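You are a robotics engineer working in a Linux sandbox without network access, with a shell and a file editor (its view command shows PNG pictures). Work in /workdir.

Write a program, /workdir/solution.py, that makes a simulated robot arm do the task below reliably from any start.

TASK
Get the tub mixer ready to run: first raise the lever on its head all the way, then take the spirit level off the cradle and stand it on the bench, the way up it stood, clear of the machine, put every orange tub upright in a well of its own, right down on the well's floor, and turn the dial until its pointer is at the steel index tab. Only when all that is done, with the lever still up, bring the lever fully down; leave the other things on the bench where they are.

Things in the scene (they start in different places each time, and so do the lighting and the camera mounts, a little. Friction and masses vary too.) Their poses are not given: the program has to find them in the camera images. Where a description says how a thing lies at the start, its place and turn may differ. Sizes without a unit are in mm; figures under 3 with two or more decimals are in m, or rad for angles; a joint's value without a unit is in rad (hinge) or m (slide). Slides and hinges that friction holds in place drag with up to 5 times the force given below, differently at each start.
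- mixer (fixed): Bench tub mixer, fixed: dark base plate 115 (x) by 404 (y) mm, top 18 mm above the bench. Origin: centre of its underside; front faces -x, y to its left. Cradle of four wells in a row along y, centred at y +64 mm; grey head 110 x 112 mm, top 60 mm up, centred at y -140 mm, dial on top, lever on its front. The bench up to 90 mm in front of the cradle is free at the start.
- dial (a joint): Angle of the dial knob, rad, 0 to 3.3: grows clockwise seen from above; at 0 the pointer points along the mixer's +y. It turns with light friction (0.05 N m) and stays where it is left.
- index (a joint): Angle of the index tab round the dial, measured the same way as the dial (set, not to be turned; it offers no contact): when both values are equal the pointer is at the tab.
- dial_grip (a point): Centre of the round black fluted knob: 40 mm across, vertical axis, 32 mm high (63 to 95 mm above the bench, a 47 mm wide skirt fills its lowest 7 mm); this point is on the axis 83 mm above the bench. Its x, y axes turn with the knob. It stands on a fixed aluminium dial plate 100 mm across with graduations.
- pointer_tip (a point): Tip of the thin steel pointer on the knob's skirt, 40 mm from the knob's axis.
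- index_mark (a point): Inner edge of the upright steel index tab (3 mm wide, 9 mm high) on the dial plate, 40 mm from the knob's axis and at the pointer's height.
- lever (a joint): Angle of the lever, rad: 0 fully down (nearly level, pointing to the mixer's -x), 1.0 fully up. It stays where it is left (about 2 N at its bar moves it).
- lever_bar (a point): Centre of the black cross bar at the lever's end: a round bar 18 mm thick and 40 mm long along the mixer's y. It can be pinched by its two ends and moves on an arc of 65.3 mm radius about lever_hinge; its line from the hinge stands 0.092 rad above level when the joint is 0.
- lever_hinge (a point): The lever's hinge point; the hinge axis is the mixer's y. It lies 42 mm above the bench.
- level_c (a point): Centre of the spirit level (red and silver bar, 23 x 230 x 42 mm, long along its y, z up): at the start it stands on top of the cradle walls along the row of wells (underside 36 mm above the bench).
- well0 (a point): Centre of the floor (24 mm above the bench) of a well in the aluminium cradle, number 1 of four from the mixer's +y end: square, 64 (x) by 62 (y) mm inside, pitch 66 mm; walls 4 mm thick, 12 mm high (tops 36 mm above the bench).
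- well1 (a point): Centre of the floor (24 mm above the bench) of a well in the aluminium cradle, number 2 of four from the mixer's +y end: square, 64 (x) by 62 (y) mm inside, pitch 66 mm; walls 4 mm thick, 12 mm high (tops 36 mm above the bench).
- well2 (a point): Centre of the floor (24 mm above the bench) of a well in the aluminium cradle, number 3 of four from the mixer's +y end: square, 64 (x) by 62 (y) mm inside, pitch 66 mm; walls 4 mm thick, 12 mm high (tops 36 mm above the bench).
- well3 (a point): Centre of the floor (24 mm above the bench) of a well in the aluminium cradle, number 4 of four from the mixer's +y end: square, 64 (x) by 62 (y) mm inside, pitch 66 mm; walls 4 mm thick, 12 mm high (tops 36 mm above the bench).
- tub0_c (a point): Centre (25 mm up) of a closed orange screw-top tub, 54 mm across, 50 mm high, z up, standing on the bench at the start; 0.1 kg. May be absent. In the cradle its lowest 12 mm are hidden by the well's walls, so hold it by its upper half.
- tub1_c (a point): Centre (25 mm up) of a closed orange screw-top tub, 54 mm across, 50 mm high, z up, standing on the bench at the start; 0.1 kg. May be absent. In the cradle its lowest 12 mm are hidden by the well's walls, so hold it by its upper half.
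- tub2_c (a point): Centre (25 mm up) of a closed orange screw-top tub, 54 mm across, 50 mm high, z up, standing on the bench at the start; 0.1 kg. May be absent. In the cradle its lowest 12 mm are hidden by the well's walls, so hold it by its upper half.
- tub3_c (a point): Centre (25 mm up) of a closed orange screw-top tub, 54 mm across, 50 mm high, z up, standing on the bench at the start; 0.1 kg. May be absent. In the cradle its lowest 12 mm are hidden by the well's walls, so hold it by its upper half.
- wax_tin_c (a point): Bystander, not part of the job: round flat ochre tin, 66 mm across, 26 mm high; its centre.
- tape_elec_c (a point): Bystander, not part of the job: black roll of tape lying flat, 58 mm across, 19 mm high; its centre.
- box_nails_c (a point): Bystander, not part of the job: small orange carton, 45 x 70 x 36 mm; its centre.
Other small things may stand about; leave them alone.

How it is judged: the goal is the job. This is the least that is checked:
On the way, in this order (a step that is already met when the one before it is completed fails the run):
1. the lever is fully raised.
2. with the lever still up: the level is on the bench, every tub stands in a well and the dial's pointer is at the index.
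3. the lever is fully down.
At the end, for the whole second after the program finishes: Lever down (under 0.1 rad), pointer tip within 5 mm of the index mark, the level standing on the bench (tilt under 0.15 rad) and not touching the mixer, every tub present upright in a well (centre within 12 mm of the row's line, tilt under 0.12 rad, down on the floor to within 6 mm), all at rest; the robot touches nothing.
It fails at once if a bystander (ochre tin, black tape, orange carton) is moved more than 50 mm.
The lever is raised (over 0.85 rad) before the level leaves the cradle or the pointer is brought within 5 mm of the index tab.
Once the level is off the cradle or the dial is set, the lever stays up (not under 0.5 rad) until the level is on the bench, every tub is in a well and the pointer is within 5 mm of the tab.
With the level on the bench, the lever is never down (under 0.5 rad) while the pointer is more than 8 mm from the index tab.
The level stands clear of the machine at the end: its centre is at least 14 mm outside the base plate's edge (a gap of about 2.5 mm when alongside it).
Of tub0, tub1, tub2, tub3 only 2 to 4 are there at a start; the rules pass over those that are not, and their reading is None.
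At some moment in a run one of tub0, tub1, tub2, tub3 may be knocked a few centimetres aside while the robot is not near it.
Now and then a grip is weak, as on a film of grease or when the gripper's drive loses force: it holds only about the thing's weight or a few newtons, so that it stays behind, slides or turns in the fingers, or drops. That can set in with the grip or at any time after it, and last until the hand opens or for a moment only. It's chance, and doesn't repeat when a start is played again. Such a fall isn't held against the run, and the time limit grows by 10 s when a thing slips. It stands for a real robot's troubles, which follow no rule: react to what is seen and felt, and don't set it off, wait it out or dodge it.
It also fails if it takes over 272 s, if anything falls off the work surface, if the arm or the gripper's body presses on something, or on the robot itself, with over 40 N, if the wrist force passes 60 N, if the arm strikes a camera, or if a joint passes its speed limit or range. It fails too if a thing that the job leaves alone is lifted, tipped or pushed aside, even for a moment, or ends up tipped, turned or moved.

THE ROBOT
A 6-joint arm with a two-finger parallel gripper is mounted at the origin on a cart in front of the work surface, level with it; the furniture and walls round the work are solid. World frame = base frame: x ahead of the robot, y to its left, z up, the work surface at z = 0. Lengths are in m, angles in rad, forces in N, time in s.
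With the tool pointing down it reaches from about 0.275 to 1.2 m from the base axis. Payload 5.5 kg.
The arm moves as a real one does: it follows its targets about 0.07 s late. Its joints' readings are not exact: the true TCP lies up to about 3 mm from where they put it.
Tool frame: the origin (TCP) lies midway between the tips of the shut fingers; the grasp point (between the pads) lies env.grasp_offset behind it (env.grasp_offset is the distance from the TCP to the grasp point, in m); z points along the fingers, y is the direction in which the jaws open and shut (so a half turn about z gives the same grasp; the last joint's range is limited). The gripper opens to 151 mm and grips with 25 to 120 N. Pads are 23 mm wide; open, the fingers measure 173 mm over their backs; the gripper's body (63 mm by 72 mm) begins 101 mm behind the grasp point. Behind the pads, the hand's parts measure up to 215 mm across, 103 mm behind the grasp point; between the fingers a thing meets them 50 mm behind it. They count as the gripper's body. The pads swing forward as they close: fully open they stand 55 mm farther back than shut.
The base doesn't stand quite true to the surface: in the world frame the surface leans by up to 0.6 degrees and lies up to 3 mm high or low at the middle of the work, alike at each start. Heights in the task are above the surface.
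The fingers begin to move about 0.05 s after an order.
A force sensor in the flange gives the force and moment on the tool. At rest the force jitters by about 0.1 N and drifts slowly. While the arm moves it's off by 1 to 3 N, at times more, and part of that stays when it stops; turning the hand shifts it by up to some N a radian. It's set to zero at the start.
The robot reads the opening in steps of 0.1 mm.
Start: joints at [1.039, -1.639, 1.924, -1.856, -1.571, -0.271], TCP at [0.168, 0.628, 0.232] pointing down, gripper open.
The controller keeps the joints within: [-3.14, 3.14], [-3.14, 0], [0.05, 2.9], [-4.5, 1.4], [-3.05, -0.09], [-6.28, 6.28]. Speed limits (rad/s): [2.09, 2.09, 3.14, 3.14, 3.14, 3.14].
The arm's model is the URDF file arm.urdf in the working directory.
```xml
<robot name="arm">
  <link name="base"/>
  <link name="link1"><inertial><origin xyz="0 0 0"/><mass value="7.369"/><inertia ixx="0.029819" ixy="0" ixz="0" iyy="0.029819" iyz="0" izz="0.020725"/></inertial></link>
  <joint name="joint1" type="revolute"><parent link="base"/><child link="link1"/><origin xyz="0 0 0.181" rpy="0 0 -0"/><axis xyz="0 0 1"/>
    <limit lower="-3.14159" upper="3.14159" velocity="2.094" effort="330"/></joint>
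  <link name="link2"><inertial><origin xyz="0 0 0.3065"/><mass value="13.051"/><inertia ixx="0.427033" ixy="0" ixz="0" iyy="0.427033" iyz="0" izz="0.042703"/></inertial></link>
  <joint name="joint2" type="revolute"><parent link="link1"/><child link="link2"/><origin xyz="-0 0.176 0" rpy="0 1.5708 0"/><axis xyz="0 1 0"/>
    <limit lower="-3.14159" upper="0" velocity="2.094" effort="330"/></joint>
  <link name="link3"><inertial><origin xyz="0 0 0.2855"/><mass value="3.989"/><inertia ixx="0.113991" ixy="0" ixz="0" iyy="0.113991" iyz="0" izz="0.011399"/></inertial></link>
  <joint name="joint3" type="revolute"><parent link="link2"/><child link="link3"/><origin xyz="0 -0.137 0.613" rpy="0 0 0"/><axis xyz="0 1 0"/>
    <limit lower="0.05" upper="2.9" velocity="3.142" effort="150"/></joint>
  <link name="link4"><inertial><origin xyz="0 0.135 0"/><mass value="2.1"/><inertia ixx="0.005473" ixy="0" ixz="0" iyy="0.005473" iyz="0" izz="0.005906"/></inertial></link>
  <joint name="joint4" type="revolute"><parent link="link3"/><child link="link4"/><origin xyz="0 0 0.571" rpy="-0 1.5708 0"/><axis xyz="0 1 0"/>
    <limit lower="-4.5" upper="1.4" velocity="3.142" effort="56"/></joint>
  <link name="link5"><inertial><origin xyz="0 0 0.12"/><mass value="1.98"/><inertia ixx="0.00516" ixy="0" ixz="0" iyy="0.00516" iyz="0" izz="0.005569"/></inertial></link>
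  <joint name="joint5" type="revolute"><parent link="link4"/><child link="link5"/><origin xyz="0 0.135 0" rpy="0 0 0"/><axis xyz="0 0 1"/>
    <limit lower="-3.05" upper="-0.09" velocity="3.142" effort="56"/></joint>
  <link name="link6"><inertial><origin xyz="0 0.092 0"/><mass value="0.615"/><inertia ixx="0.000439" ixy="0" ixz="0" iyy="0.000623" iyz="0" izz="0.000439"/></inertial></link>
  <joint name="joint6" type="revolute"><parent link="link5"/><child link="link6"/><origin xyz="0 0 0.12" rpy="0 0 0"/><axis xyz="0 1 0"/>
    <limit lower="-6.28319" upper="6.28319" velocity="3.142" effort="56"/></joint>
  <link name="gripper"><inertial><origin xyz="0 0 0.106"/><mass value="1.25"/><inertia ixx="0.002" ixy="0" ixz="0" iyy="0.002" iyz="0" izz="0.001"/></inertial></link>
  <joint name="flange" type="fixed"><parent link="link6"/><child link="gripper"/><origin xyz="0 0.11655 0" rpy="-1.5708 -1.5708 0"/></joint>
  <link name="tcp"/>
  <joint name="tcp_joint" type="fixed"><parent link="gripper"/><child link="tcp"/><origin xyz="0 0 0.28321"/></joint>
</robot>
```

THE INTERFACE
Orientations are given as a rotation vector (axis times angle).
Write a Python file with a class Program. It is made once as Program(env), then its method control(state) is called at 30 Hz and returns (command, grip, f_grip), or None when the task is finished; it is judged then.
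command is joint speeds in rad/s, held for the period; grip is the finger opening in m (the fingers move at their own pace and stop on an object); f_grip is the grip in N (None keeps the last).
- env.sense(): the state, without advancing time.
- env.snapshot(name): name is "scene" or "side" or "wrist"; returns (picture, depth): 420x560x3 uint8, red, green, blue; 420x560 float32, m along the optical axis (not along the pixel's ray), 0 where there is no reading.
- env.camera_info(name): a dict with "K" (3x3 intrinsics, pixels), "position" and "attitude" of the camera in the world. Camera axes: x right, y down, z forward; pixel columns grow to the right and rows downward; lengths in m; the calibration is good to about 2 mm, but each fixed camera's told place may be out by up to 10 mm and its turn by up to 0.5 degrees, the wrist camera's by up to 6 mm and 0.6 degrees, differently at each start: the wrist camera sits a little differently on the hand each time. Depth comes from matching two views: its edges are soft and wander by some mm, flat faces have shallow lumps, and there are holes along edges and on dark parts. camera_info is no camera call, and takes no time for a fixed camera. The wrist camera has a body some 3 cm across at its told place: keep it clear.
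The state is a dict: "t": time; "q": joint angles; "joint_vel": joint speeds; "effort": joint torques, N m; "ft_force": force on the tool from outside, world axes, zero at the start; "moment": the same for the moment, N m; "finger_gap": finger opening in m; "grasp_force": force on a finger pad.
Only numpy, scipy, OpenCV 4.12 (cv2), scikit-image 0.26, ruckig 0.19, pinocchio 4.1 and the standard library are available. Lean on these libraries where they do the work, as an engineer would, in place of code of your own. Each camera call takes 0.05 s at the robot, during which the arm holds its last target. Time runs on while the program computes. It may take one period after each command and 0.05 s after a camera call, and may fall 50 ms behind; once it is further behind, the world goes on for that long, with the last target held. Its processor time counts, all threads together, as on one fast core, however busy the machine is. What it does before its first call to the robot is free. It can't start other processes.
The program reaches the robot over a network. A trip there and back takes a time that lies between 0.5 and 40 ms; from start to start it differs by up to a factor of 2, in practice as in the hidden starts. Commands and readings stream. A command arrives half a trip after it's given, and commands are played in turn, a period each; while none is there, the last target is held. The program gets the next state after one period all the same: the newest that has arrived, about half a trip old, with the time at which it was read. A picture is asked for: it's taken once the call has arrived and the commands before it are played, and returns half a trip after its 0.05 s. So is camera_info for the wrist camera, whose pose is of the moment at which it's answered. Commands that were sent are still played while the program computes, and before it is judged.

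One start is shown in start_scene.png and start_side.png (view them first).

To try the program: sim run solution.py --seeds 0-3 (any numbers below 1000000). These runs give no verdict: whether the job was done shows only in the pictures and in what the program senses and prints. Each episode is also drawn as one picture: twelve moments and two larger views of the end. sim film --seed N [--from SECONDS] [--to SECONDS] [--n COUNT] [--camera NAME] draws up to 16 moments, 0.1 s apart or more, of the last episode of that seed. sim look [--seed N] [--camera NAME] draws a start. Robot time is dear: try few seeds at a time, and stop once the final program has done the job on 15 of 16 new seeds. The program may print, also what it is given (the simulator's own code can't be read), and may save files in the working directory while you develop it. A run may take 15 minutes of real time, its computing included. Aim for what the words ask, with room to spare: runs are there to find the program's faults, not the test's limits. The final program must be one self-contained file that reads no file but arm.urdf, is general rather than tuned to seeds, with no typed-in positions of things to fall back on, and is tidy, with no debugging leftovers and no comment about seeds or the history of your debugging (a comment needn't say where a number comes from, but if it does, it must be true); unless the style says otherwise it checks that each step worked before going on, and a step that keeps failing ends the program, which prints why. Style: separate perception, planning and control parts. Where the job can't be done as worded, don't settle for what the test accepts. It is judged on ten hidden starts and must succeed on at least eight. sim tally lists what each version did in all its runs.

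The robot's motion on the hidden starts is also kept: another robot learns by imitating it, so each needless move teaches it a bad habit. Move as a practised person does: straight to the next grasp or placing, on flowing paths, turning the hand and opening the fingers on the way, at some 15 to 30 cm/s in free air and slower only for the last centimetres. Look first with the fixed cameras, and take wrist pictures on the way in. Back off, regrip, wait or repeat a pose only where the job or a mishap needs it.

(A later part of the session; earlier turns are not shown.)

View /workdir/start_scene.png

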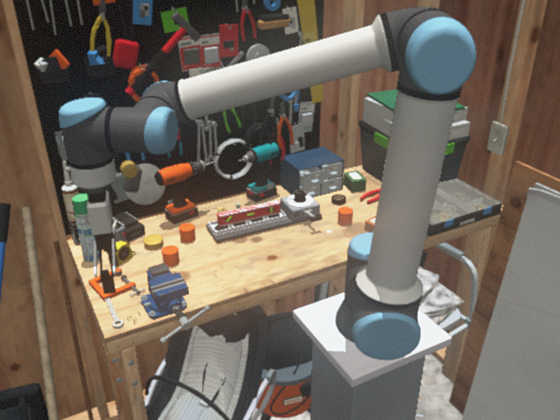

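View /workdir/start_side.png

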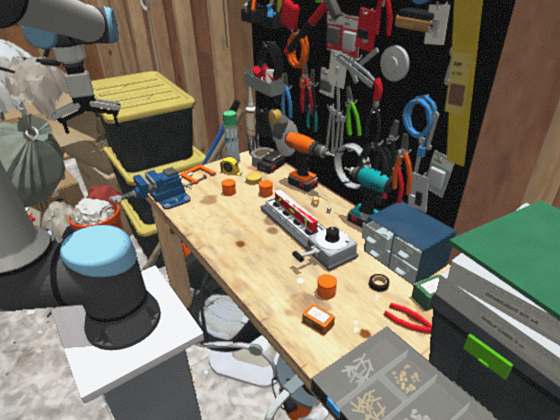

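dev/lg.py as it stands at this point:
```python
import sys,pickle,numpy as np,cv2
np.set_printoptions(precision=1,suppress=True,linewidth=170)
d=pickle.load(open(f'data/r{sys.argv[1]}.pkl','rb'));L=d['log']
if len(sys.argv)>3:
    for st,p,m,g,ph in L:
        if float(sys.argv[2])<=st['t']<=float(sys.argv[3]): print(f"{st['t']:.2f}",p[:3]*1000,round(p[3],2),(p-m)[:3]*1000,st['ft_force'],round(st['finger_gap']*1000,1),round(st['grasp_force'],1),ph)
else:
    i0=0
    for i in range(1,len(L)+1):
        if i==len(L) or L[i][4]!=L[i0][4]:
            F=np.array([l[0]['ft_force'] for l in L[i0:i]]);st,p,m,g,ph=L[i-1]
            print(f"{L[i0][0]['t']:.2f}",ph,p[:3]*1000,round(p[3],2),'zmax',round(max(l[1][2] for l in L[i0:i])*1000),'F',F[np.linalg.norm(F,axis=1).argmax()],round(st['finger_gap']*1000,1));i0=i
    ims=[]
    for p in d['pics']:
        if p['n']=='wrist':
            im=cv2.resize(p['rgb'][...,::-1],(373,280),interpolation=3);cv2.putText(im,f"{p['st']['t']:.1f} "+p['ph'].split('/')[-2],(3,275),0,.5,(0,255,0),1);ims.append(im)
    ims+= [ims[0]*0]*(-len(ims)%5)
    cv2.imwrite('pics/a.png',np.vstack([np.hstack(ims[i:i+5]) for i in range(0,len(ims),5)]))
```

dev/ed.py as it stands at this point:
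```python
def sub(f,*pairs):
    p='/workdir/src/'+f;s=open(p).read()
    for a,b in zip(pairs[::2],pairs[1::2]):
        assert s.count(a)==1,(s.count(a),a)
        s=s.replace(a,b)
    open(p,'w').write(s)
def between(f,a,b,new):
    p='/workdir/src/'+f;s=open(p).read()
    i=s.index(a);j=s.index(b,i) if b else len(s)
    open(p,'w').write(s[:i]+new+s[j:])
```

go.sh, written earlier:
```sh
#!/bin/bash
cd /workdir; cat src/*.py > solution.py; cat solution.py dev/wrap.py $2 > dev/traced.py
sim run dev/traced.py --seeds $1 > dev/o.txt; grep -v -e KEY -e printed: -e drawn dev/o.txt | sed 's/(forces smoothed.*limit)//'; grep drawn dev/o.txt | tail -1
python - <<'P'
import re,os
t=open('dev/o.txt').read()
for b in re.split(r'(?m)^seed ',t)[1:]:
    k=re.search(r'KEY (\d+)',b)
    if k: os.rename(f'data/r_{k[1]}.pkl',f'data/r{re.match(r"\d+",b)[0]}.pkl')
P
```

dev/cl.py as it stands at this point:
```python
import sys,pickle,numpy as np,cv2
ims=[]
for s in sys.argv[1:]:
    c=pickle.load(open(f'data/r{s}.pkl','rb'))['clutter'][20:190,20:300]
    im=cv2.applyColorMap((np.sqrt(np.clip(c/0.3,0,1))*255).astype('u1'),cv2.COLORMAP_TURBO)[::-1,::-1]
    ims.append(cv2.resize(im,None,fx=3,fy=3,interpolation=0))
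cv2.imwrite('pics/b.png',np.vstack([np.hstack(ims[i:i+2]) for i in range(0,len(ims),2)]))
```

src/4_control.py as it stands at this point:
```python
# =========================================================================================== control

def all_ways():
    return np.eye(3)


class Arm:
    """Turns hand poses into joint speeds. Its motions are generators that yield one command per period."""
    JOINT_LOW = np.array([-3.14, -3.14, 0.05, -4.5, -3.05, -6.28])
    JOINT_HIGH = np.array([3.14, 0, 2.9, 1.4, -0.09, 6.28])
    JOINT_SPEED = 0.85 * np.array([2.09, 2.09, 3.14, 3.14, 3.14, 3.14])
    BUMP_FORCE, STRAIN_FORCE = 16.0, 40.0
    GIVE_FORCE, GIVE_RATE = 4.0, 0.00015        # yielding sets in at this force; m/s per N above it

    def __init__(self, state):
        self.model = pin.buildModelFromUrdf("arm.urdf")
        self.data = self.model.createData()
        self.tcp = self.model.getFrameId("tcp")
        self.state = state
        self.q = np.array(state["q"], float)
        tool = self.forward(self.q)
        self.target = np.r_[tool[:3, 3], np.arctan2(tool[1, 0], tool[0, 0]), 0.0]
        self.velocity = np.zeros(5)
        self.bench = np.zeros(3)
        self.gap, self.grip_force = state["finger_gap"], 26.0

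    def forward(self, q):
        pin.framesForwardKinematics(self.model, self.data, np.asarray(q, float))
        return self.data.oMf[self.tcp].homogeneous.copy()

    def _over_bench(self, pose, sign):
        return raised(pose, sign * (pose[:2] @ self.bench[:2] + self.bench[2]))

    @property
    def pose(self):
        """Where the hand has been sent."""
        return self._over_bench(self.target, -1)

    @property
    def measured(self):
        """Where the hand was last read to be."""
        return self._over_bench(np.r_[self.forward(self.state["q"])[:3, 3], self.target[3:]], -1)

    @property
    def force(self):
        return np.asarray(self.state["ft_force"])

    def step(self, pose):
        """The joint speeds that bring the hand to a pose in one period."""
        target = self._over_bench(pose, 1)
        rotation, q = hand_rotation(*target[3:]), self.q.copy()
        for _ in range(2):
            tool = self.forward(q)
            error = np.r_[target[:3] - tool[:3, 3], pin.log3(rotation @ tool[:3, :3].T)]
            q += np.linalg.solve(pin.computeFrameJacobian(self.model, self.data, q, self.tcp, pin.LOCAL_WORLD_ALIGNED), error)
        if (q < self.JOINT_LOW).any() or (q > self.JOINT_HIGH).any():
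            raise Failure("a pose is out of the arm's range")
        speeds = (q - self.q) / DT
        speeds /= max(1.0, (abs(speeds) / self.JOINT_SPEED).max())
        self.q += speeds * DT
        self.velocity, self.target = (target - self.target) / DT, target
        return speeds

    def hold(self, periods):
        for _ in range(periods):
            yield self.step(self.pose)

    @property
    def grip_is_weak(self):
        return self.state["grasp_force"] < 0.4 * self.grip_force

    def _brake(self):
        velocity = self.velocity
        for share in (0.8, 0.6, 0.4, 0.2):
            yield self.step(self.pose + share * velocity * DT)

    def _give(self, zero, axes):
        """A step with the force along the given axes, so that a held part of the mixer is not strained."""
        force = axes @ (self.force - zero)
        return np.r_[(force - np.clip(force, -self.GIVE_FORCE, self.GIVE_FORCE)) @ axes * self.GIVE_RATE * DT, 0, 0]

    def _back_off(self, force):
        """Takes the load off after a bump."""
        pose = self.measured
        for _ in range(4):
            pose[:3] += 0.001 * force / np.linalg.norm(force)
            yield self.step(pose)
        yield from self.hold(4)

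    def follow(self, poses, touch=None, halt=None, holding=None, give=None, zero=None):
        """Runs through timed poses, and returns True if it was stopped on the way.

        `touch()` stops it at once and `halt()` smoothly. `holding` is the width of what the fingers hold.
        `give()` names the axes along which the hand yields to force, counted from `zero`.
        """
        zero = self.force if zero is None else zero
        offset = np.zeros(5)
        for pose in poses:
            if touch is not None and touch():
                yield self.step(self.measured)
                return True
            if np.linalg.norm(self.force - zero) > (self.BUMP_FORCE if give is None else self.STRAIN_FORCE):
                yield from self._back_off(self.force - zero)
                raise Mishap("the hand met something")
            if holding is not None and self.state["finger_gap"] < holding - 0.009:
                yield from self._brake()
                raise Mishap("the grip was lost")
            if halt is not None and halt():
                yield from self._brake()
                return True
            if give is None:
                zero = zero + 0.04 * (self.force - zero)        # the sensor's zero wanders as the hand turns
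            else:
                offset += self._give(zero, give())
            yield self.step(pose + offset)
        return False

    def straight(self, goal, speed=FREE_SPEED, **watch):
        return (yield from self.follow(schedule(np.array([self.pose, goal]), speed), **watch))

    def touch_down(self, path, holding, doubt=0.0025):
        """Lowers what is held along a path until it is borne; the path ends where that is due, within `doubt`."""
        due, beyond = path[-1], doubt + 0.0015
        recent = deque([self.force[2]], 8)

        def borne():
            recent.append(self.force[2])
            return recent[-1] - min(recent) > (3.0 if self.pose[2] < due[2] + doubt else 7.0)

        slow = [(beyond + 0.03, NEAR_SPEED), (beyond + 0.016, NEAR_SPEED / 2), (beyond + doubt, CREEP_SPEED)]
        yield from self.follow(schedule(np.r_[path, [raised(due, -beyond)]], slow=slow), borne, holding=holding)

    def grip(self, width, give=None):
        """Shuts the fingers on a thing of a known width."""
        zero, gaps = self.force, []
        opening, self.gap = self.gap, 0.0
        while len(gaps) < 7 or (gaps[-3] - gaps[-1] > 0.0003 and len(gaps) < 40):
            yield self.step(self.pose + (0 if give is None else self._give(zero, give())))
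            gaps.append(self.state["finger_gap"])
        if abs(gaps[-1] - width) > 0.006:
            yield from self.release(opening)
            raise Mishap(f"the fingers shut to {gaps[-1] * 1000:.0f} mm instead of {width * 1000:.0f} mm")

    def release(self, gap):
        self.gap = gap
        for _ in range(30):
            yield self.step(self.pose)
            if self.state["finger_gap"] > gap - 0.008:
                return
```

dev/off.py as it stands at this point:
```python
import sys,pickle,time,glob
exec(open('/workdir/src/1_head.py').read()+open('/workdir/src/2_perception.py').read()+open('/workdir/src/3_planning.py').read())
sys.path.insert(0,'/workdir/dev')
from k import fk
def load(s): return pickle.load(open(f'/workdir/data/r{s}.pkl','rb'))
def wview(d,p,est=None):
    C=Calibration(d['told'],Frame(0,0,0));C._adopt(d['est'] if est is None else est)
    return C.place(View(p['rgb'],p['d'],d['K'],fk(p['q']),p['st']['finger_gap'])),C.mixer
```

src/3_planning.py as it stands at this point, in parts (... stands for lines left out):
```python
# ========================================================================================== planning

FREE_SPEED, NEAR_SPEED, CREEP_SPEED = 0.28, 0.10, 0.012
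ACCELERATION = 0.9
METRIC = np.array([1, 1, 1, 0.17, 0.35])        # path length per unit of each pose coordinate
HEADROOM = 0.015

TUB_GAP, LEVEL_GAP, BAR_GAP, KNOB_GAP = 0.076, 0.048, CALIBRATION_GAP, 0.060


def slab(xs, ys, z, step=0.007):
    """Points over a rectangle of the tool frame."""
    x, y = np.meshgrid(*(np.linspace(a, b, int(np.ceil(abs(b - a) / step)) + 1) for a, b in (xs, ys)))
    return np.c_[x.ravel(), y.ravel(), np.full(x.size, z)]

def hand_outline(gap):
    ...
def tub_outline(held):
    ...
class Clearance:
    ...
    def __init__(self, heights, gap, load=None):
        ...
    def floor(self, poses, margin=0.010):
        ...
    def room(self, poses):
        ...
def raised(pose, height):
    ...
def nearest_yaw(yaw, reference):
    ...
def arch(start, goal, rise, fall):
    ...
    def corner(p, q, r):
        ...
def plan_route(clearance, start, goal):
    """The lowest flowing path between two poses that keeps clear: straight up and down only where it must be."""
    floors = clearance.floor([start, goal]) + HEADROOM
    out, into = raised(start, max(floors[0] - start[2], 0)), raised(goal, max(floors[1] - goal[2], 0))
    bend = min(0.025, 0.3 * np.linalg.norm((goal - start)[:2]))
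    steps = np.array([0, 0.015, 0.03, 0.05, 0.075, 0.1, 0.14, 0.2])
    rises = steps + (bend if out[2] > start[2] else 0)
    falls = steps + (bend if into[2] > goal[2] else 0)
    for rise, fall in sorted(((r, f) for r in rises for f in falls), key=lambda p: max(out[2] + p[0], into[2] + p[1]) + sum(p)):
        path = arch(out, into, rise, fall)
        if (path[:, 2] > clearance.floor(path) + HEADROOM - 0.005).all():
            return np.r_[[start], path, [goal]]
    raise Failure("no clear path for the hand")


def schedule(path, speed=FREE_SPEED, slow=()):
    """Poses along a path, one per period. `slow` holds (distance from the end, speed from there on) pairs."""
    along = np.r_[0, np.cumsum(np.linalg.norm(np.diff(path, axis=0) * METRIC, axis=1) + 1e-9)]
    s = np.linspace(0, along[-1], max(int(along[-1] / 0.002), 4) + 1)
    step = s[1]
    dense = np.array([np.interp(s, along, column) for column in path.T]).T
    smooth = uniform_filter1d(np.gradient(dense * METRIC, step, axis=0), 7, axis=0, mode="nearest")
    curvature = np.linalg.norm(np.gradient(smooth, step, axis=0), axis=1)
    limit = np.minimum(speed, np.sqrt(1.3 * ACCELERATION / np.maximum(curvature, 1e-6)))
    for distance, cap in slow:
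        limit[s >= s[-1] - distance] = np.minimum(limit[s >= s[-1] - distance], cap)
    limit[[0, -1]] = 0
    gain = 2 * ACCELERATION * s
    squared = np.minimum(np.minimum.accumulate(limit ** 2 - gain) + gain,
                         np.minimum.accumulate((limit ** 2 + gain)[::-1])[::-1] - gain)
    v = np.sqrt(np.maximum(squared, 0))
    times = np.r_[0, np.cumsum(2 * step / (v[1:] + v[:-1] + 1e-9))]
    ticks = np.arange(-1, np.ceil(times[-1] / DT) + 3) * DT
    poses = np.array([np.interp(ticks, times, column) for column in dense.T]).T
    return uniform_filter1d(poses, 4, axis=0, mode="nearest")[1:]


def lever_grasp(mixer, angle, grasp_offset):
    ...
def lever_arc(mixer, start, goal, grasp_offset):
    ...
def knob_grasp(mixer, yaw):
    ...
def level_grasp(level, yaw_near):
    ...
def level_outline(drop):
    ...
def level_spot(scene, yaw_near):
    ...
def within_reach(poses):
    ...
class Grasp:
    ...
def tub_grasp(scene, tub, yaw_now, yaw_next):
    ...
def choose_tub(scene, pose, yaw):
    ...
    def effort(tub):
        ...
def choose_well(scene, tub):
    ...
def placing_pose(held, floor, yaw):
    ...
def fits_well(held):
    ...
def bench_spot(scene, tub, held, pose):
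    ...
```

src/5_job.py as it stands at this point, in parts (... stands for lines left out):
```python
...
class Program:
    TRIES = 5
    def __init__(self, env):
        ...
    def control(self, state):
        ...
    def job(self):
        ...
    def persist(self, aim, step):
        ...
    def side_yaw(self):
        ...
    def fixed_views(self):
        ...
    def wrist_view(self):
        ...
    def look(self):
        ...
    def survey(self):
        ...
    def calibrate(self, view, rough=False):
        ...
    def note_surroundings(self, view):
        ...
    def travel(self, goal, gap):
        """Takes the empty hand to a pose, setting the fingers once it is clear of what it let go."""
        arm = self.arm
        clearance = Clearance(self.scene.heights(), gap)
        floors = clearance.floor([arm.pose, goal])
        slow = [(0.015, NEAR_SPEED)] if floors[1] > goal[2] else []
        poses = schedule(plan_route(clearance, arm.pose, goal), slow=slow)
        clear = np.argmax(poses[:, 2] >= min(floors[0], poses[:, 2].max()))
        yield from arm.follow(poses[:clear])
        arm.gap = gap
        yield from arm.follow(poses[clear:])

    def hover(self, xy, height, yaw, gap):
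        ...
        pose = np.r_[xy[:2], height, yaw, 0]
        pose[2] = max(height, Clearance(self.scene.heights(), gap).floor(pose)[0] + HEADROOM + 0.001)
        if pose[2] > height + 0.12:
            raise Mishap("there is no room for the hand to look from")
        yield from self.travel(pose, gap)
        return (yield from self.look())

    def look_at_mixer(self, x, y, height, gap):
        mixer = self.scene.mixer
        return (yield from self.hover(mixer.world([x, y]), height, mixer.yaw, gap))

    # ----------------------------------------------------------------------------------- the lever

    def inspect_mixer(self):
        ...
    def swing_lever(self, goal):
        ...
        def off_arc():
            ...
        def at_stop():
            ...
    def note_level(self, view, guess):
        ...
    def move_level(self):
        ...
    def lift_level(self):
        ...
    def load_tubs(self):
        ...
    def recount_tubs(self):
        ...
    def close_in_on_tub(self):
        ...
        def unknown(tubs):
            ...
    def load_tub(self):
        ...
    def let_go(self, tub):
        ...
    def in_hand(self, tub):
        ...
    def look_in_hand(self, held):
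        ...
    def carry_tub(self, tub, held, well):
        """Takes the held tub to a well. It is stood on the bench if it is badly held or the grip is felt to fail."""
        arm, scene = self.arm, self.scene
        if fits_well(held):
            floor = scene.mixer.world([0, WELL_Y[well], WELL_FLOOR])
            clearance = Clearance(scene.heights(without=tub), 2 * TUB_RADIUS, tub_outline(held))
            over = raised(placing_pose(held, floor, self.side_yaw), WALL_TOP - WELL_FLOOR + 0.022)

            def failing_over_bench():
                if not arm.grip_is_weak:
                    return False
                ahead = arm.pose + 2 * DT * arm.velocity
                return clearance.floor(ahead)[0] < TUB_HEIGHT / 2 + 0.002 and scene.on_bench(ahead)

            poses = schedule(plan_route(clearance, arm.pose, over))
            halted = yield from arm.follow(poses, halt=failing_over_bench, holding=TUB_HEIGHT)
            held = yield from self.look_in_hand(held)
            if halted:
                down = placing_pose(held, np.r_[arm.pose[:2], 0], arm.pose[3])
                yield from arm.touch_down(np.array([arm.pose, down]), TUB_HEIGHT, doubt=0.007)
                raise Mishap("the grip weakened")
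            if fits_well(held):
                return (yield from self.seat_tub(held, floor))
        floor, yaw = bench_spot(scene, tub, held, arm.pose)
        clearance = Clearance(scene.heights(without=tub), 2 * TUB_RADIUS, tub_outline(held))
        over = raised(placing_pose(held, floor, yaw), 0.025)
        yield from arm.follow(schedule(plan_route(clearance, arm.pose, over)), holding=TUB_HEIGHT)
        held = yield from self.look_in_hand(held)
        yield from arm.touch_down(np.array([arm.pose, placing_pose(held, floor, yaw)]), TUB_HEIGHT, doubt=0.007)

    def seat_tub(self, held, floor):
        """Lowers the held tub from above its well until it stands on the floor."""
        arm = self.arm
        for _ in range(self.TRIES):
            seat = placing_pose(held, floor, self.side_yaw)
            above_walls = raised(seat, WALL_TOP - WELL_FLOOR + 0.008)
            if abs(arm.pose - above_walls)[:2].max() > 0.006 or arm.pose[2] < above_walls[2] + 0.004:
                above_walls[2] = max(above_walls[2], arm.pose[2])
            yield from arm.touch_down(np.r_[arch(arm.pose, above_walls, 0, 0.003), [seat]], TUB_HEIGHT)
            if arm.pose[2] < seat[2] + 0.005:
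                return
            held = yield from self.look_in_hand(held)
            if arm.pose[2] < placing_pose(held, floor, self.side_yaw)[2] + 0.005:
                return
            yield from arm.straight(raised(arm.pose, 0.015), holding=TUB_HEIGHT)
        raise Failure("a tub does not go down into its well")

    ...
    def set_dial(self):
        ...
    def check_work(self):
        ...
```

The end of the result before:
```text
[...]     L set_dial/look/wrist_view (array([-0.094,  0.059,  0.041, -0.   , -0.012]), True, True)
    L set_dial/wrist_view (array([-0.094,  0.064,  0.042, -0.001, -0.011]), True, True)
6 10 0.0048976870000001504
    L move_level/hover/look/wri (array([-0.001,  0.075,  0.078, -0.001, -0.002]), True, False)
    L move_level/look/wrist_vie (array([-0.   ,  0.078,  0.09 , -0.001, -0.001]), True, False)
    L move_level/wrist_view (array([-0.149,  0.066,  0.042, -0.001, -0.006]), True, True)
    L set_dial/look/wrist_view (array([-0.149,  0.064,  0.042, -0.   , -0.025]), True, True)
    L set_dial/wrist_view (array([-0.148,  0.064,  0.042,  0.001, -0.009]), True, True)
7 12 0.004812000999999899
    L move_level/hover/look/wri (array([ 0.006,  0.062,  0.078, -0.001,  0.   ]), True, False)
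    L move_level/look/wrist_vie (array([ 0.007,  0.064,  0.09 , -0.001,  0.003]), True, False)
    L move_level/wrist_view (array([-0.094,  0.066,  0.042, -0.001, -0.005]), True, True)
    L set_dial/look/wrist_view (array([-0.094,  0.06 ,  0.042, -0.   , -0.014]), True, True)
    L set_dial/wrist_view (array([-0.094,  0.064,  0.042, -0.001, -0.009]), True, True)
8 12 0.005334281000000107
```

```bash
cd /workdir; dev/go.sh 7; dev/go.sh 9-16
```

```text
seed 7: ran (45.12 s, 0.28 s of it while the program computed)
  peaks : {'wrist_N': 25.57, 'joint_speed': 0.53}
    The mixer is ready.
    est [0.0018, 0.0004, 0.0011, 0.007, -0.0036, 0.0026, -0.0076, -0.0022, 0.0057, 0.6064, -0.0818, -0.1341] links True filled {0, 1, 2, 3} index 2.7771708810662497 2.777240232483 lever -0.004999999999999921
1 run
seed 7 drawn, picture: /workdir/pics/film_30_7.png
seed 9: ran (36.45 s, 0.13 s of it while the program computed)
  peaks : {'wrist_N': 30.53, 'joint_speed': 0.49}
    The mixer is ready.
    est [-0.0022, -0.0007, 0.0019, -0.0038, -0.0028, -0.0024, -0.0082, -0.0014, 0.0063, 0.5134, 0.0442, 0.1408] links True filled {0, 1, 3} index 2.487984192243848 2.4892850909073463 lever -0.009999999999999926
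seed 10: ran (42.92 s, 0.18 s of it while the program computed)
  peaks : {'wrist_N': 27.47, 'joint_speed': 0.41}
    The mixer is ready.
    est [0.0032, -0.0024, -0.0038, 0.0011, 0.0031, 0.0024, -0.0076, -0.0026, 0.0056, 0.6152, -0.0367, -0.1728] links True filled {0, 1, 2, 3} index 2.6820946017803338 2.6860738943620808 lever -0.009999999999999926
seed 11: ran (39.51 s, 0.33 s of it while the program computed)
  peaks : {'wrist_N': 29.76, 'joint_speed': 0.42}
    The mixer is ready.
    est [-0.0008, -0.0036, -0.0024, 0.003, -0.0095, -0.0035, -0.0077, -0.0016, 0.0053, 0.5308, -0.0871, -0.2344] links True filled {0, 1, 3} index 2.0448256940162333 2.0420596623768152 lever -0.01499999999999993
seed 12: ran (32.09 s, 0.1 s of it while the program computed)
  peaks : {'wrist_N': 28.94, 'joint_speed': 0.41}
    The mixer is ready.
    est [-0.0001, 0.0015, 0.003, 0.0018, 0.0032, -0.0003, -0.0073, -0.0026, 0.0067, 0.6262, 0.134, -0.1615] links True filled {0, 3} index 2.172828368315764 2.1743365552201475 lever -0.009999999999999926
seed 13: ran (44.3 s, 0.13 s of it while the program computed)
  peaks : {'wrist_N': 31.31, 'joint_speed': 0.41}
    The mixer is ready.
    est [-0.0023, -0.0011, 0.0024, -0.0044, -0.0062, -0.0036, -0.0077, -0.0019, 0.0063, 0.5617, -0.0351, -0.1177] links True filled {0, 1, 2, 3} index 2.33434828886682 2.3287741046037125 lever -0.009999999999999926
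seed 14: ran (44.53 s, 0.18 s of it while the program computed)
  peaks : {'wrist_N': 41.21, 'joint_speed': 0.41}
    The mixer is ready.
    est [-0.0016, -0.0029, 0.001, -0.0003, 0.002, -0.0006, -0.0094, -0.0017, 0.0054, 0.4828, -0.0791, 0.1812] links True filled {0, 1, 2, 3} index 2.027768834327716 2.0132240491031723 lever 8.326672684688674e-17
seed 15: ran (44.03 s, 0.09 s of it while the program computed)
  peaks : {'wrist_N': 30.34, 'joint_speed': 0.41}
    The mixer is ready.
    est [0.0043, 0.0013, 0.0035, 0.009, 0.0028, -0.0003, -0.0077, -0.0022, 0.0065, 0.612, 0.0263, -0.2277] links True filled {0, 1, 2, 3} index 2.2654006658365593 2.2603725472618343 lever -0.01499999999999993
seed 16: ran (43.24 s, 0.25 s of it while the program computed)
  peaks : {'wrist_N': 30.55, 'joint_speed': 0.41}
    The mixer is ready.
    est [0.0014, -0.0031, 0.0024, 0.0035, -0.0045, -0.0026, -0.0082, -0.0022, 0.0071, 0.5858, 0.0536, -0.0768] links True filled {0, 1, 2, 3} index 1.8848734533567115 1.881354649567009 lever -0.019999999999999934
8 run
seed 16 drawn, picture: /workdir/pics/film_38_16.png
```

```bash
cd /workdir; cat > dev/sm.py <<'E'
from off import *
# top view of paths and a side profile, plus where the largest force changes are
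ims=[]
for s in sys.argv[1:]:
    d=load(s);L=d['log'];c=d['clutter'][20:190,40:280]
    im=cv2.resize(cv2.applyColorMap((np.sqrt(np.clip(c/0.3,0,1))*255).astype('u1'),cv2.COLORMAP_BONE)[::-1,::-1],None,fx=2.5,fy=2.5,interpolation=0)
    P=np.array([l[2] for l in L]);px=lambda p:(int((0.6-p[1])*500),int((1.05-p[0])*500))
    m=Frame(*d['est'][9:]);cv2.polylines(im,[np.array([px(m.world([a*.0575,b*.202])) for a,b in((1,1),(1,-1),(-1,-1),(-1,1))])],True,(255,255,255))
    pr=np.zeros((160,600,3),'u1')
    for a,b,l in zip(P,P[1:],L):
        col=(0,140,255) if l[0]['grasp_force']>5 else (0,255,0)
        cv2.line(im,px(a),px(b),col);cv2.line(pr,(px(a)[0],int(150-a[2]*600)),(px(b)[0],int(150-b[2]*600)),col)
    cv2.putText(im,s,(5,20),0,.7,(255,255,255),2);ims.append(np.vstack([im,pr]))
    F=np.array([np.linalg.norm(l[0]['ft_force']) for l in L]);best={}
    for f,l in zip(F,L):
        k=l[4].split('/')[0]+'.'+l[4].split('/')[-1];best[k]=max(best.get(k,(0,0)),(round(f),round(l[0]['t'],1)))
    print(s,sorted(best.items(),key=lambda x:-x[1][0])[:4])
ims+=[ims[0]*0]*(-len(ims)%3)
cv2.imwrite('pics/b.png',np.vstack([np.hstack(ims[i:i+3]) for i in range(0,len(ims),3)]))
E
python dev/sm.py 7 9 10 11 12 13 14 15 16
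```

View /workdir/pics/b.png

```text
7 [('swing_lever.release', (31, 42.9)), ('swing_lever.grip', (27, 41.7)), ('set_dial.grip', (26, 37.9)), ('swing_lever.follow', (22, 42.9))]
9 [('swing_lever.release', (37, 34.2)), ('swing_lever.grip', (34, 33.0)), ('swing_lever.follow', (28, 34.2)), ('set_dial.grip', (28, 29.5))]
10 [('swing_lever.release', (34, 40.7)), ('swing_lever.grip', (30, 39.5)), ('swing_lever.follow', (25, 40.7)), ('move_level.release', (17, 11.7))]
11 [('swing_lever.release', (37, 37.3)), ('swing_lever.grip', (32, 36.1)), ('swing_lever.follow', (29, 37.3)), ('set_dial.grip', (21, 32.6))]
12 [('swing_lever.release', (35, 29.9)), ('swing_lever.follow', (26, 29.8)), ('swing_lever.grip', (25, 28.6)), ('set_dial.grip', (18, 25.4))]
13 [('swing_lever.release', (37, 42.1)), ('swing_lever.grip', (31, 40.9)), ('swing_lever.follow', (29, 42.0)), ('set_dial.grip', (17, 37.6))]
14 [('move_level.release', (52, 11.2)), ('move_level.follow', (51, 11.2)), ('swing_lever.grip', (34, 41.2)), ('swing_lever.release', (28, 42.3))]
15 [('swing_lever.release', (36, 41.8)), ('swing_lever.grip', (28, 40.6)), ('swing_lever.follow', (27, 41.8)), ('set_dial.grip', (18, 37.3))]
16 [('swing_lever.release', (38, 41.0)), ('swing_lever.grip', (35, 39.8)), ('swing_lever.follow', (30, 41.0)), ('set_dial.grip', (15, 36.7))]
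```

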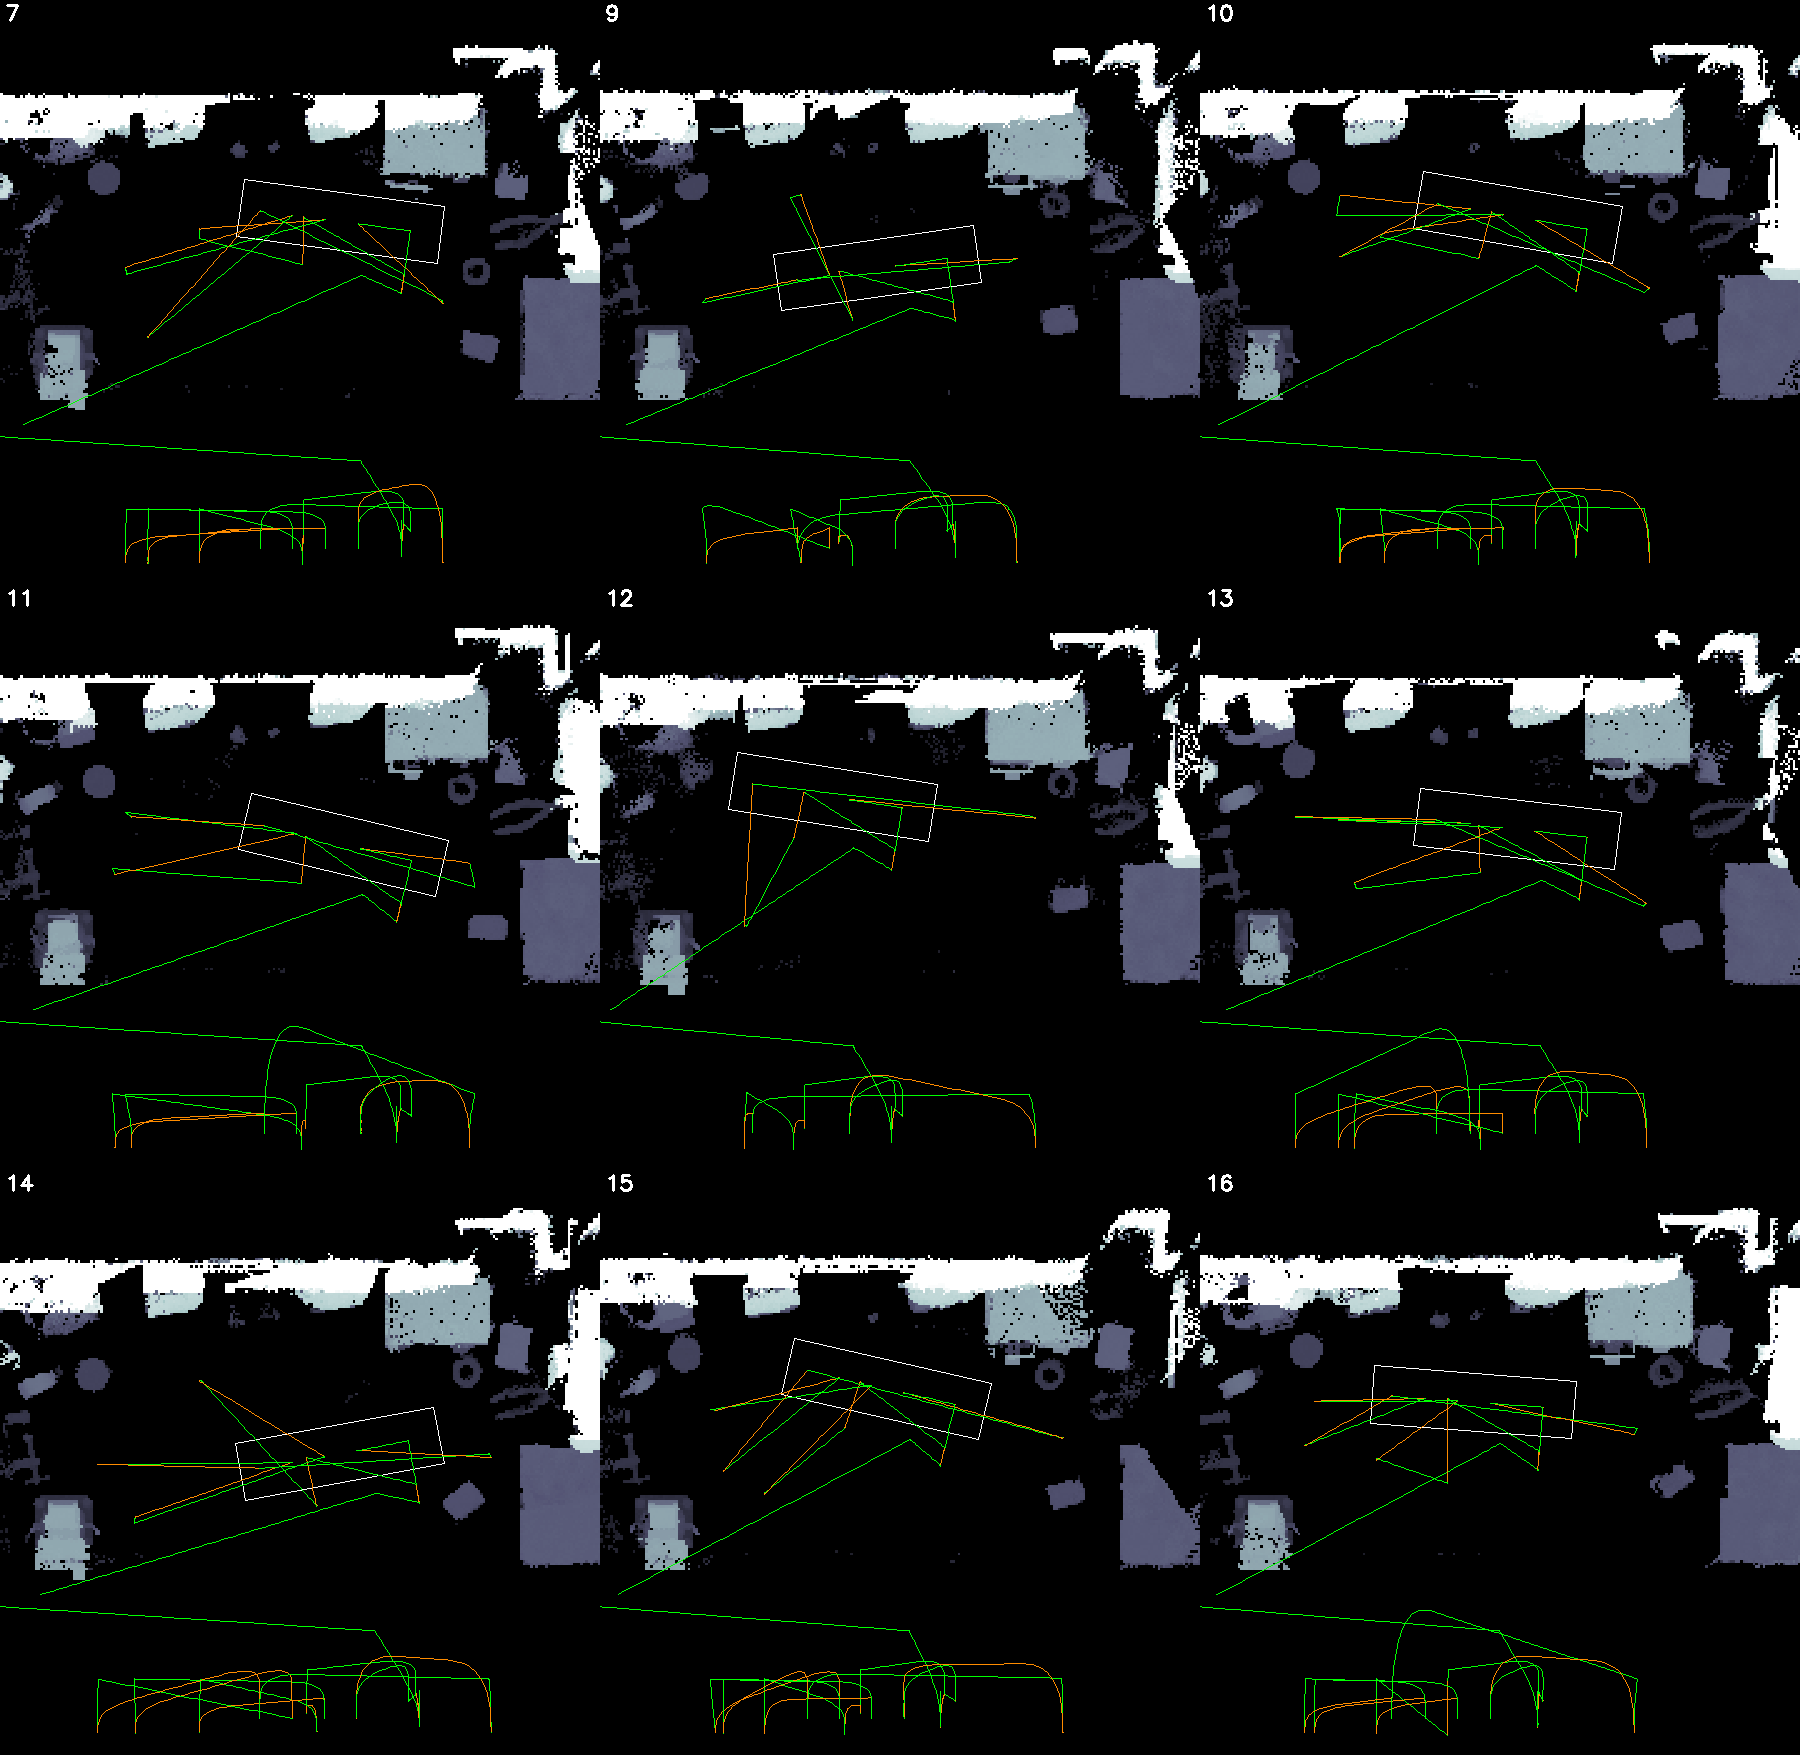

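```bash
cd /workdir; python dev/lg.py 14 9.9 11.35 | cut -c1-110; python dev/lg.py 7 >/dev/null; python - <<'E'
import sys;sys.path.insert(0,'dev')
from off import *
for s in (7,16):
    d=load(s);m=Frame(*d['est'][9:]);c=d['clutter'];l=m.local(Grid.CENTRES);k=(c>0)&(l[...,0]>-.2)&(l[...,0]<0)&(abs(l[...,1]-.06)<.16)
    print(s,np.c_[l[k],c[k]].round(3))
    for p in d['pics']:
        if p['n']=='wrist' and 'level' in p['ph']: v,m=wview(d,p);print([m.local(t.centre) for t in find_tubs(v,m.xy,.5)])
E
```

```text
9.90 [474.1 -12.5  63.5] 1.77 [ 0.5 -0.2  6.5] [-0.6  0.2 -4.7] 21.9 26.6 move_level/lift_level/straight/follo
9.93 [474.1 -12.5  64.6] 1.77 [ 0.5 -0.2  5.4] [-0.2  0.2 -3.5] 21.9 26.6 move_level/lift_level/straight/follo
9.97 [474.1 -12.5  65.1] 1.77 [ 0.4 -0.1  3.8] [-0.3  0.2 -2.8] 21.9 26.6 move_level/lift_level/straight/follo
10.00 [474.1 -12.5  65.3] 1.77 [ 0.2 -0.1  2.2] [ 0.   0.5 -1.9] 21.9 26.6 move_level/lift_level/straight/foll
10.03 [474.1 -12.5  65.3] 1.77 [ 0. -0.  1.] [ 0.3  0.2 -2.5] 21.9 26.6 move_level/lift_level/look/hold
10.07 [473.9 -12.5  65.3] 1.77 [-0.2 -0.1  0.4] [ 0.5  0.3 -2.9] 21.9 26.6 move_level/touch_down/follow
10.16 [473.4 -12.6  65.3] 1.77 [-0.6 -0.2  0.1] [ 0.6  0.4 -3.4] 21.9 26.6 move_level/touch_down/follow
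10.19 [472.3 -12.9  65.4] 1.77 [-1.6 -0.4  0.2] [ 0.6  0.2 -3.5] 21.9 26.6 move_level/touch_down/follow
10.22 [470.3 -13.3  65.4] 1.77 [-3.2 -0.8  0.3] [ 1.   0.6 -3.1] 21.9 26.6 move_level/touch_down/follow
10.26 [467.5 -13.9  65.5] 1.77 [-5.3 -1.3  0.3] [ 1.7  0.6 -3.2] 21.9 26.6 move_level/touch_down/follow
10.29 [463.6 -14.8  65.6] 1.77 [-8.  -1.8  0.4] [ 1.9  0.9 -3.2] 21.9 26.6 move_level/touch_down/follow
10.32 [458.7 -15.8  65.8] 1.77 [-10.8  -2.4   0.5] [ 3.   0.6 -3.9] 21.9 26.6 move_level/touch_down/follow
10.36 [452.9 -17.1  65.9] 1.77 [-13.7  -3.    0.6] [ 1.9  0.7 -3.4] 21.9 26.6 move_level/touch_down/follow
10.39 [446.  -18.5  66.1] 1.77 [-16.6  -3.6   0.7] [ 3.7  1.6 -2.4] 21.9 26.3 move_level/touch_down/follow
10.43 [438.3 -20.2  66.4] 1.77 [-19.5  -4.2   0.7] [ 2.8  0.  -2.1] 21.8 24.6 move_level/touch_down/follow
10.46 [429.8 -22.   66.5] 1.77 [-21.9  -4.8   0.7] [ 1.9  1.4 -3.6] 21.4 30.4 move_level/touch_down/follow
10.49 [421.  -23.9  66.3] 1.76 [-23.8  -5.2   0.2] [ 2.2 -0.3 -3.1] 21.4 30.4 move_level/touch_down/follow
10.53 [412.4 -25.8  65.5] 1.76 [-24.7  -5.3  -0.8] [ 2.3  0.6 -2. ] 21.4 30.4 move_level/touch_down/follow
10.56 [404.5 -27.5  63.9] 1.76 [-24.3  -5.2  -2.4] [ 0.9  0.8 -1.6] 21.4 30.4 move_level/touch_down/follow
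10.59 [397.5 -29.   61.4] 1.76 [-22.7  -4.9  -4.6] [ 0.6  0.3 -1.2] 21.4 30.4 move_level/touch_down/follow
10.62 [391.8 -30.2  58.1] 1.76 [-20.1  -4.3  -6.9] [-1.1 -0.5 -0.8] 21.4 30.4 move_level/touch_down/follow
10.66 [387.3 -31.2  54.3] 1.76 [-16.9  -3.6  -9. ] [-1.2 -0.  -1.5] 21.4 30.4 move_level/touch_down/follow
10.69 [384.  -31.9  50.4] 1.75 [-13.4  -2.9 -10.3] [-2.2 -1.  -1.5] 21.4 30.4 move_level/touch_down/follow
10.72 [381.8 -32.4  46.7] 1.75 [-10.1  -2.2 -10.8] [-1.4 -0.3 -2.4] 21.4 30.4 move_level/touch_down/follow
10.76 [380.3 -32.7  43.2] 1.75 [ -7.1  -1.6 -10.6] [-1.7  0.4 -3.1] 21.4 30.4 move_level/touch_down/follow
10.79 [379.3 -32.9  40. ] 1.75 [ -4.7  -1.1 -10.1] [-1.3 -0.1 -2.7] 21.4 30.4 move_level/touch_down/follow
10.82 [378.7 -33.1  36.9] 1.75 [-3.  -0.8 -9.4] [-0.6 -0.1 -3.1] 21.4 30.4 move_level/touch_down/follow
10.86 [378.3 -33.2  34.1] 1.75 [-1.8 -0.6 -8.6] [-0.1  0.2 -3.2] 21.4 30.4 move_level/touch_down/follow
10.89 [378.  -33.2  31.7] 1.75 [-1.  -0.5 -7.7] [-0.2  0.3 -2.8] 21.4 30.4 move_level/touch_down/follow
10.93 [377.9 -33.2  29.7] 1.75 [-0.4 -0.3 -6.7] [ 0.1  0.9 -2.7] 21.4 30.4 move_level/touch_down/follow
10.96 [377.9 -33.2  28. ] 1.75 [-0.1 -0.2 -5.8] [ 0.4  0.3 -3.3] 21.4 30.4 move_level/touch_down/follow
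10.99 [377.8 -33.3  26.3] 1.75 [ 0.1 -0.2 -5.1] [ 0.5  0.8 -3.4] 21.4 30.4 move_level/touch_down/follow
11.03 [377.8 -33.3  24.7] 1.75 [ 0.3 -0.2 -4.7] [ 0.6  0.7 -3.2] 21.4 30.4 move_level/touch_down/follow
11.06 [377.8 -33.3  23.1] 1.75 [ 0.3 -0.2 -4.5] [ 0.3  0.3 -2.5] 21.4 30.4 move_level/touch_down/follow
11.09 [377.8 -33.3  21.6] 1.75 [ 0.3 -0.2 -4.3] [ 0.6 -0.1 -2.7] 21.4 30.4 move_level/touch_down/follow
11.12 [377.8 -33.3  20.4] 1.75 [ 0.3 -0.2 -3.9] [ 0.3  0.4 -2.5] 21.4 30.4 move_level/touch_down/follow
11.16 [377.8 -33.3  19.5] 1.75 [ 0.3 -0.2 -3.2] [-0.5 -0.2 -2.7] 21.4 30.4 move_level/touch_down/follow
11.19 [378.1 -33.3  21.8] 1.75 [0. 0. 0.] [-7.6  9.2 49.3] 21.5 37.1 move_level/touch_down/follow
11.22 [378.1 -33.3  21.8] 1.75 [-1.1  0.6 -0. ] [-7.3  9.8 50.1] 21.5 37.4 move_level/release
11.26 [378.1 -33.3  21.8] 1.75 [-1.4  0.7 -0.4] [1.6 0.2 7.8] 21.5 31.9 move_level/release
11.29 [378.1 -33.3  21.8] 1.75 [-0.9  0.5 -0.5] [ 0.1 -0.1 -2.1] 23.0 3.3 move_level/release
11.32 [378.1 -33.3  21.8] 1.75 [-0.4  0.2 -0.3] [-0.4  0.2 -0.1] 27.8 0.0 move_level/release
7 []
[]
[]
[]
16 [[-0.066 -0.096  0.006]]
[array([-0.128 ,  0.1832,  0.0249])]
[]
[]
```

```bash
cd /workdir/dev; python - <<'E'
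from ed import *
sub('4_control.py','''        slow = [(beyond + 0.03, NEAR_SPEED), (beyond + 0.016, NEAR_SPEED / 2), (beyond + doubt, CREEP_SPEED)]
''','''        # A thing that has slid down in the fingers touches early, so the hand slows down in good time.
        slow = [(beyond + 0.03, NEAR_SPEED), (beyond + 0.018, 0.055), (beyond + 0.01, 0.03), (beyond + doubt, CREEP_SPEED)]
''')
sub('3_planning.py','''    floors = clearance.floor([start, goal]) + HEADROOM
''','''    floors = clearance.floor([start, goal], END_MARGIN) + HEADROOM
''','''HEADROOM = 0.015
''','''HEADROOM = 0.015
END_MARGIN = 0.02                               # things this close to a path's end are cleared by going straight up
LOOK_AHEAD = 0.035                              # pictures are taken this far before the hand is over its goal
''',
'''def schedule(''','''def short_of(clearance, start, goal):
    """A pose on the way to one above a goal, from which the wrist camera sees what lies under that."""
    way = (goal - start)[:2]
    back = way * min(0.4, LOOK_AHEAD / max(np.linalg.norm(way), 1e-6))
    ahead = back @ heading(goal[3])
    if ahead < -0.01:       # the hand would hide what lies behind it
        back *= -0.01 / ahead
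    return before(clearance, goal, back)


def before(clearance, goal, back):
    """The pose that lies `back` before a goal at the same height, or the goal itself if things stand in between."""
    poses = goal - np.linspace(0, 1, 6)[:, None] * np.r_[back, 0, 0, 0]
    clear = (clearance.floor(poses, 0.005) + HEADROOM < goal[2]).all()
    return poses[-1] if clear and clearance.floor(poses[-1], END_MARGIN)[0] + HEADROOM < goal[2] else goal


def schedule(''')
between('3_planning.py','def short_of','def schedule','''def short_of(clearance, start, goal, most_backward=LOOK_AHEAD):
    """Where to take a picture on the way to a goal: a little before it, unless things stand in between.

    `most_backward` limits how far the goal may then lie behind the fingers, where the hand hides it.
    """
    way = (goal - start)[:2]
    left = way * min(0.4, LOOK_AHEAD / max(np.linalg.norm(way), 1e-6))
    left *= most_backward / max(-left @ heading(goal[3]), most_backward)
    poses = goal - np.linspace(0, 1, 6)[:, None] * np.r_[left, 0, 0, 0]
    floor = max(clearance.floor(poses, 0.005).max(), clearance.floor(poses[-1], END_MARGIN)[0])
    return poses[-1] if floor + HEADROOM < goal[2] else goal


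''')
between('5_job.py','    def hover','    def look_at_mixer','''    def hover(self, xy, height, yaw, gap, on_the_way=True):
        """Takes a picture from a height over a place, or from a little higher if things stand in the way."""
        clearance = Clearance(self.scene.heights(), gap)
        pose = np.r_[xy[:2], height, yaw, 0]
        pose[2] = max(height, clearance.floor(pose, END_MARGIN)[0] + HEADROOM + 0.001)
        if pose[2] > height + 0.12:
            raise Mishap("there is no room for the hand to look from")
        yield from self.travel(short_of(clearance, self.arm.pose, pose, 0.01) if on_the_way else pose, gap)
        return (yield from self.look())

''')
sub('5_job.py',"height, mixer.yaw, gap))","height, mixer.yaw, gap, on_the_way=False))",
"floors = clearance.floor([arm.pose, goal])","floors = clearance.floor([arm.pose, goal], END_MARGIN)",
"poses = schedule(plan_route(clearance, arm.pose, over))\n            halted","poses = schedule(plan_route(clearance, arm.pose, short_of(clearance, arm.pose, over)))\n            halted",
'''            above_walls = raised(seat, WALL_TOP - WELL_FLOOR + 0.008)
            if abs(arm.pose - above_walls)[:2].max() > 0.006 or arm.pose[2] < above_walls[2] + 0.004:
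                above_walls[2] = max(above_walls[2], arm.pose[2])
            yield from arm.touch_down(np.r_[arch(arm.pose, above_walls, 0, 0.003), [seat]], TUB_HEIGHT)
''','''            above_walls = raised(seat, WALL_TOP - WELL_FLOOR + 0.006)
            fall = np.clip(arm.pose[2] - above_walls[2], 0.004, 0.016)
            yield from arm.touch_down(np.r_[arch(arm.pose, above_walls, 0, fall), [seat]], TUB_HEIGHT)
''')
E
cat > drop.py <<'E'

_P2=Program
class Program(_P2):
    """Forces one tub drop per run, somewhere over or near the mixer."""
    n=0;left=0;trig=None;prev=False
    def control(s,st):
        r=super().control(st)
        if r is None: return r
        if s.trig is None:
            s.rng=np.random.default_rng(int(s.key)+7);s.trig=s.rng.integers(0,3);s.dist=s.rng.uniform(0.03,0.075);s.far=s.rng.uniform(.02,.2)
        car='carry_tub' in s.log[-1][4]
        if s.prev and not car: s.n+=1
        s.prev=car
        if car and s.n>=s.trig and s.left==0 and 'touch' not in s.log[-1][4]:
            x,y,z=s.scene.mixer.local(s.arm.measured[:3])
            if abs(x)<s.dist and abs(y)<0.2+(s.far-.12)*.3 :
                s.left=4;print('DROP at',round(st['t'],1),np.round([x,y,z],3))
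        if s.left>1:
            s.left-=1;return r[0],0.062,r[2]
        return r
    def in_hand(s,tub):
        if tub.tilt>0.1: print('   tilted',np.round(s.scene.mixer.local(tub.centre),3),tub.axis.round(2),s.arm.pose[3:].round(2))
        return super().in_hand(tub)
E
cd ..; dev/go.sh 20-27 dev/drop.py | grep -v est
```

```text
seed 20: stopped at 24.77 s: the force at the wrist passed 60 N (24.77 s, 0.32 s of it while the program computed)
  peaks : {'wrist_N': 61.25, 'joint_speed': 0.42}
    Trying to put a tub in a well: the grip weakened.
    DROP at 24.4 [-0.073  0.166  0.078]
seed 21: ran (51.33 s, 0.18 s of it while the program computed)
  peaks : {'wrist_N': 28.05, 'joint_speed': 0.59}
    DROP at 27.2 [-0.049 -0.204  0.143]
    Trying to put a tub in a well: the grip was lost.
    Trying to put a tub in a well: the tub is not where it was.
       tilted [-0.149 -0.233  0.025] [-0.94  0.35  0.01] [ 2.78 -0.25]
       tilted [-0.147 -0.234  0.058] [-0.15  0.31  0.94] [1.99 0.95]
    Trying to put a tub in a well: the tub is not in a well yet.
    The mixer is ready.
seed 22: ran (44.89 s, 0.16 s of it while the program computed)
  peaks : {'wrist_N': 27.52, 'joint_speed': 0.54}
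    DROP at 27.1 [-0.012  0.204  0.078]
    The mixer is ready.
seed 23: ran (42.43 s, 0.3 s of it while the program computed)
  peaks : {'wrist_N': 30.03, 'joint_speed': 0.52}
    DROP at 33.7 [-0.026 -0.174  0.142]
    Trying to put a tub in a well: the grip was lost.
    Trying to put a tub in a well: the fingers have no room round the tub.
    Trying to put a tub in a well: the tub shows only in part.
    Trying to put a tub in a well: the hand met something.
    Trying to put a tub in a well: the hand met something.
    Stopped: could not put a tub in a well in 5 tries.
seed 24: stopped at 30.72 s: the arm or the gripper's body pressed on something with over 40 N (gripper body on parts_drawers_c19) (30.72 s, 0.32 s of it while the program computed)
  peaks : {'wrist_N': 56.36, 'joint_speed': 0.49}
    Trying to put a tub in a well: the grip weakened.
    DROP at 26.7 [ 0.06  -0.128  0.109]
    Trying to put a tub in a well: the hand met something.
    Trying to put a tub in a well: the fingers have no room round the tub.
seed 25: ran (34.1 s, 0.2 s of it while the program computed)
  peaks : {'wrist_N': 29.4, 'joint_speed': 0.53}
    DROP at 15.5 [-0.052  0.167  0.078]
    The mixer is ready.
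seed 26: ran (34.82 s, 0.12 s of it while the program computed)
  peaks : {'wrist_N': 28.54, 'joint_speed': 0.41}
    Trying to put a tub in a well: the grip weakened.
    DROP at 23.9 [0.013 0.209 0.076]
    The mixer is ready.
seed 27: ran (54.01 s, 0.2 s of it while the program computed)
  peaks : {'wrist_N': 29.07, 'joint_speed': 0.54}
    DROP at 15.2 [-0.026  0.203  0.076]
    Trying to put a tub in a well: the grip was lost.
       tilted [-0.005  0.161  0.055] [ 0.24 -0.02  0.97] [ 1.47 -0.01]
       tilted [-0.046  0.278  0.055] [ 0.26 -0.03  0.96] [1.47 0.  ]
    Trying to put a tub in a well: the tub is not in a well yet.
    The mixer is ready.
8 run
seed 27 drawn, picture: /workdir/pics/film_46_27.png
```

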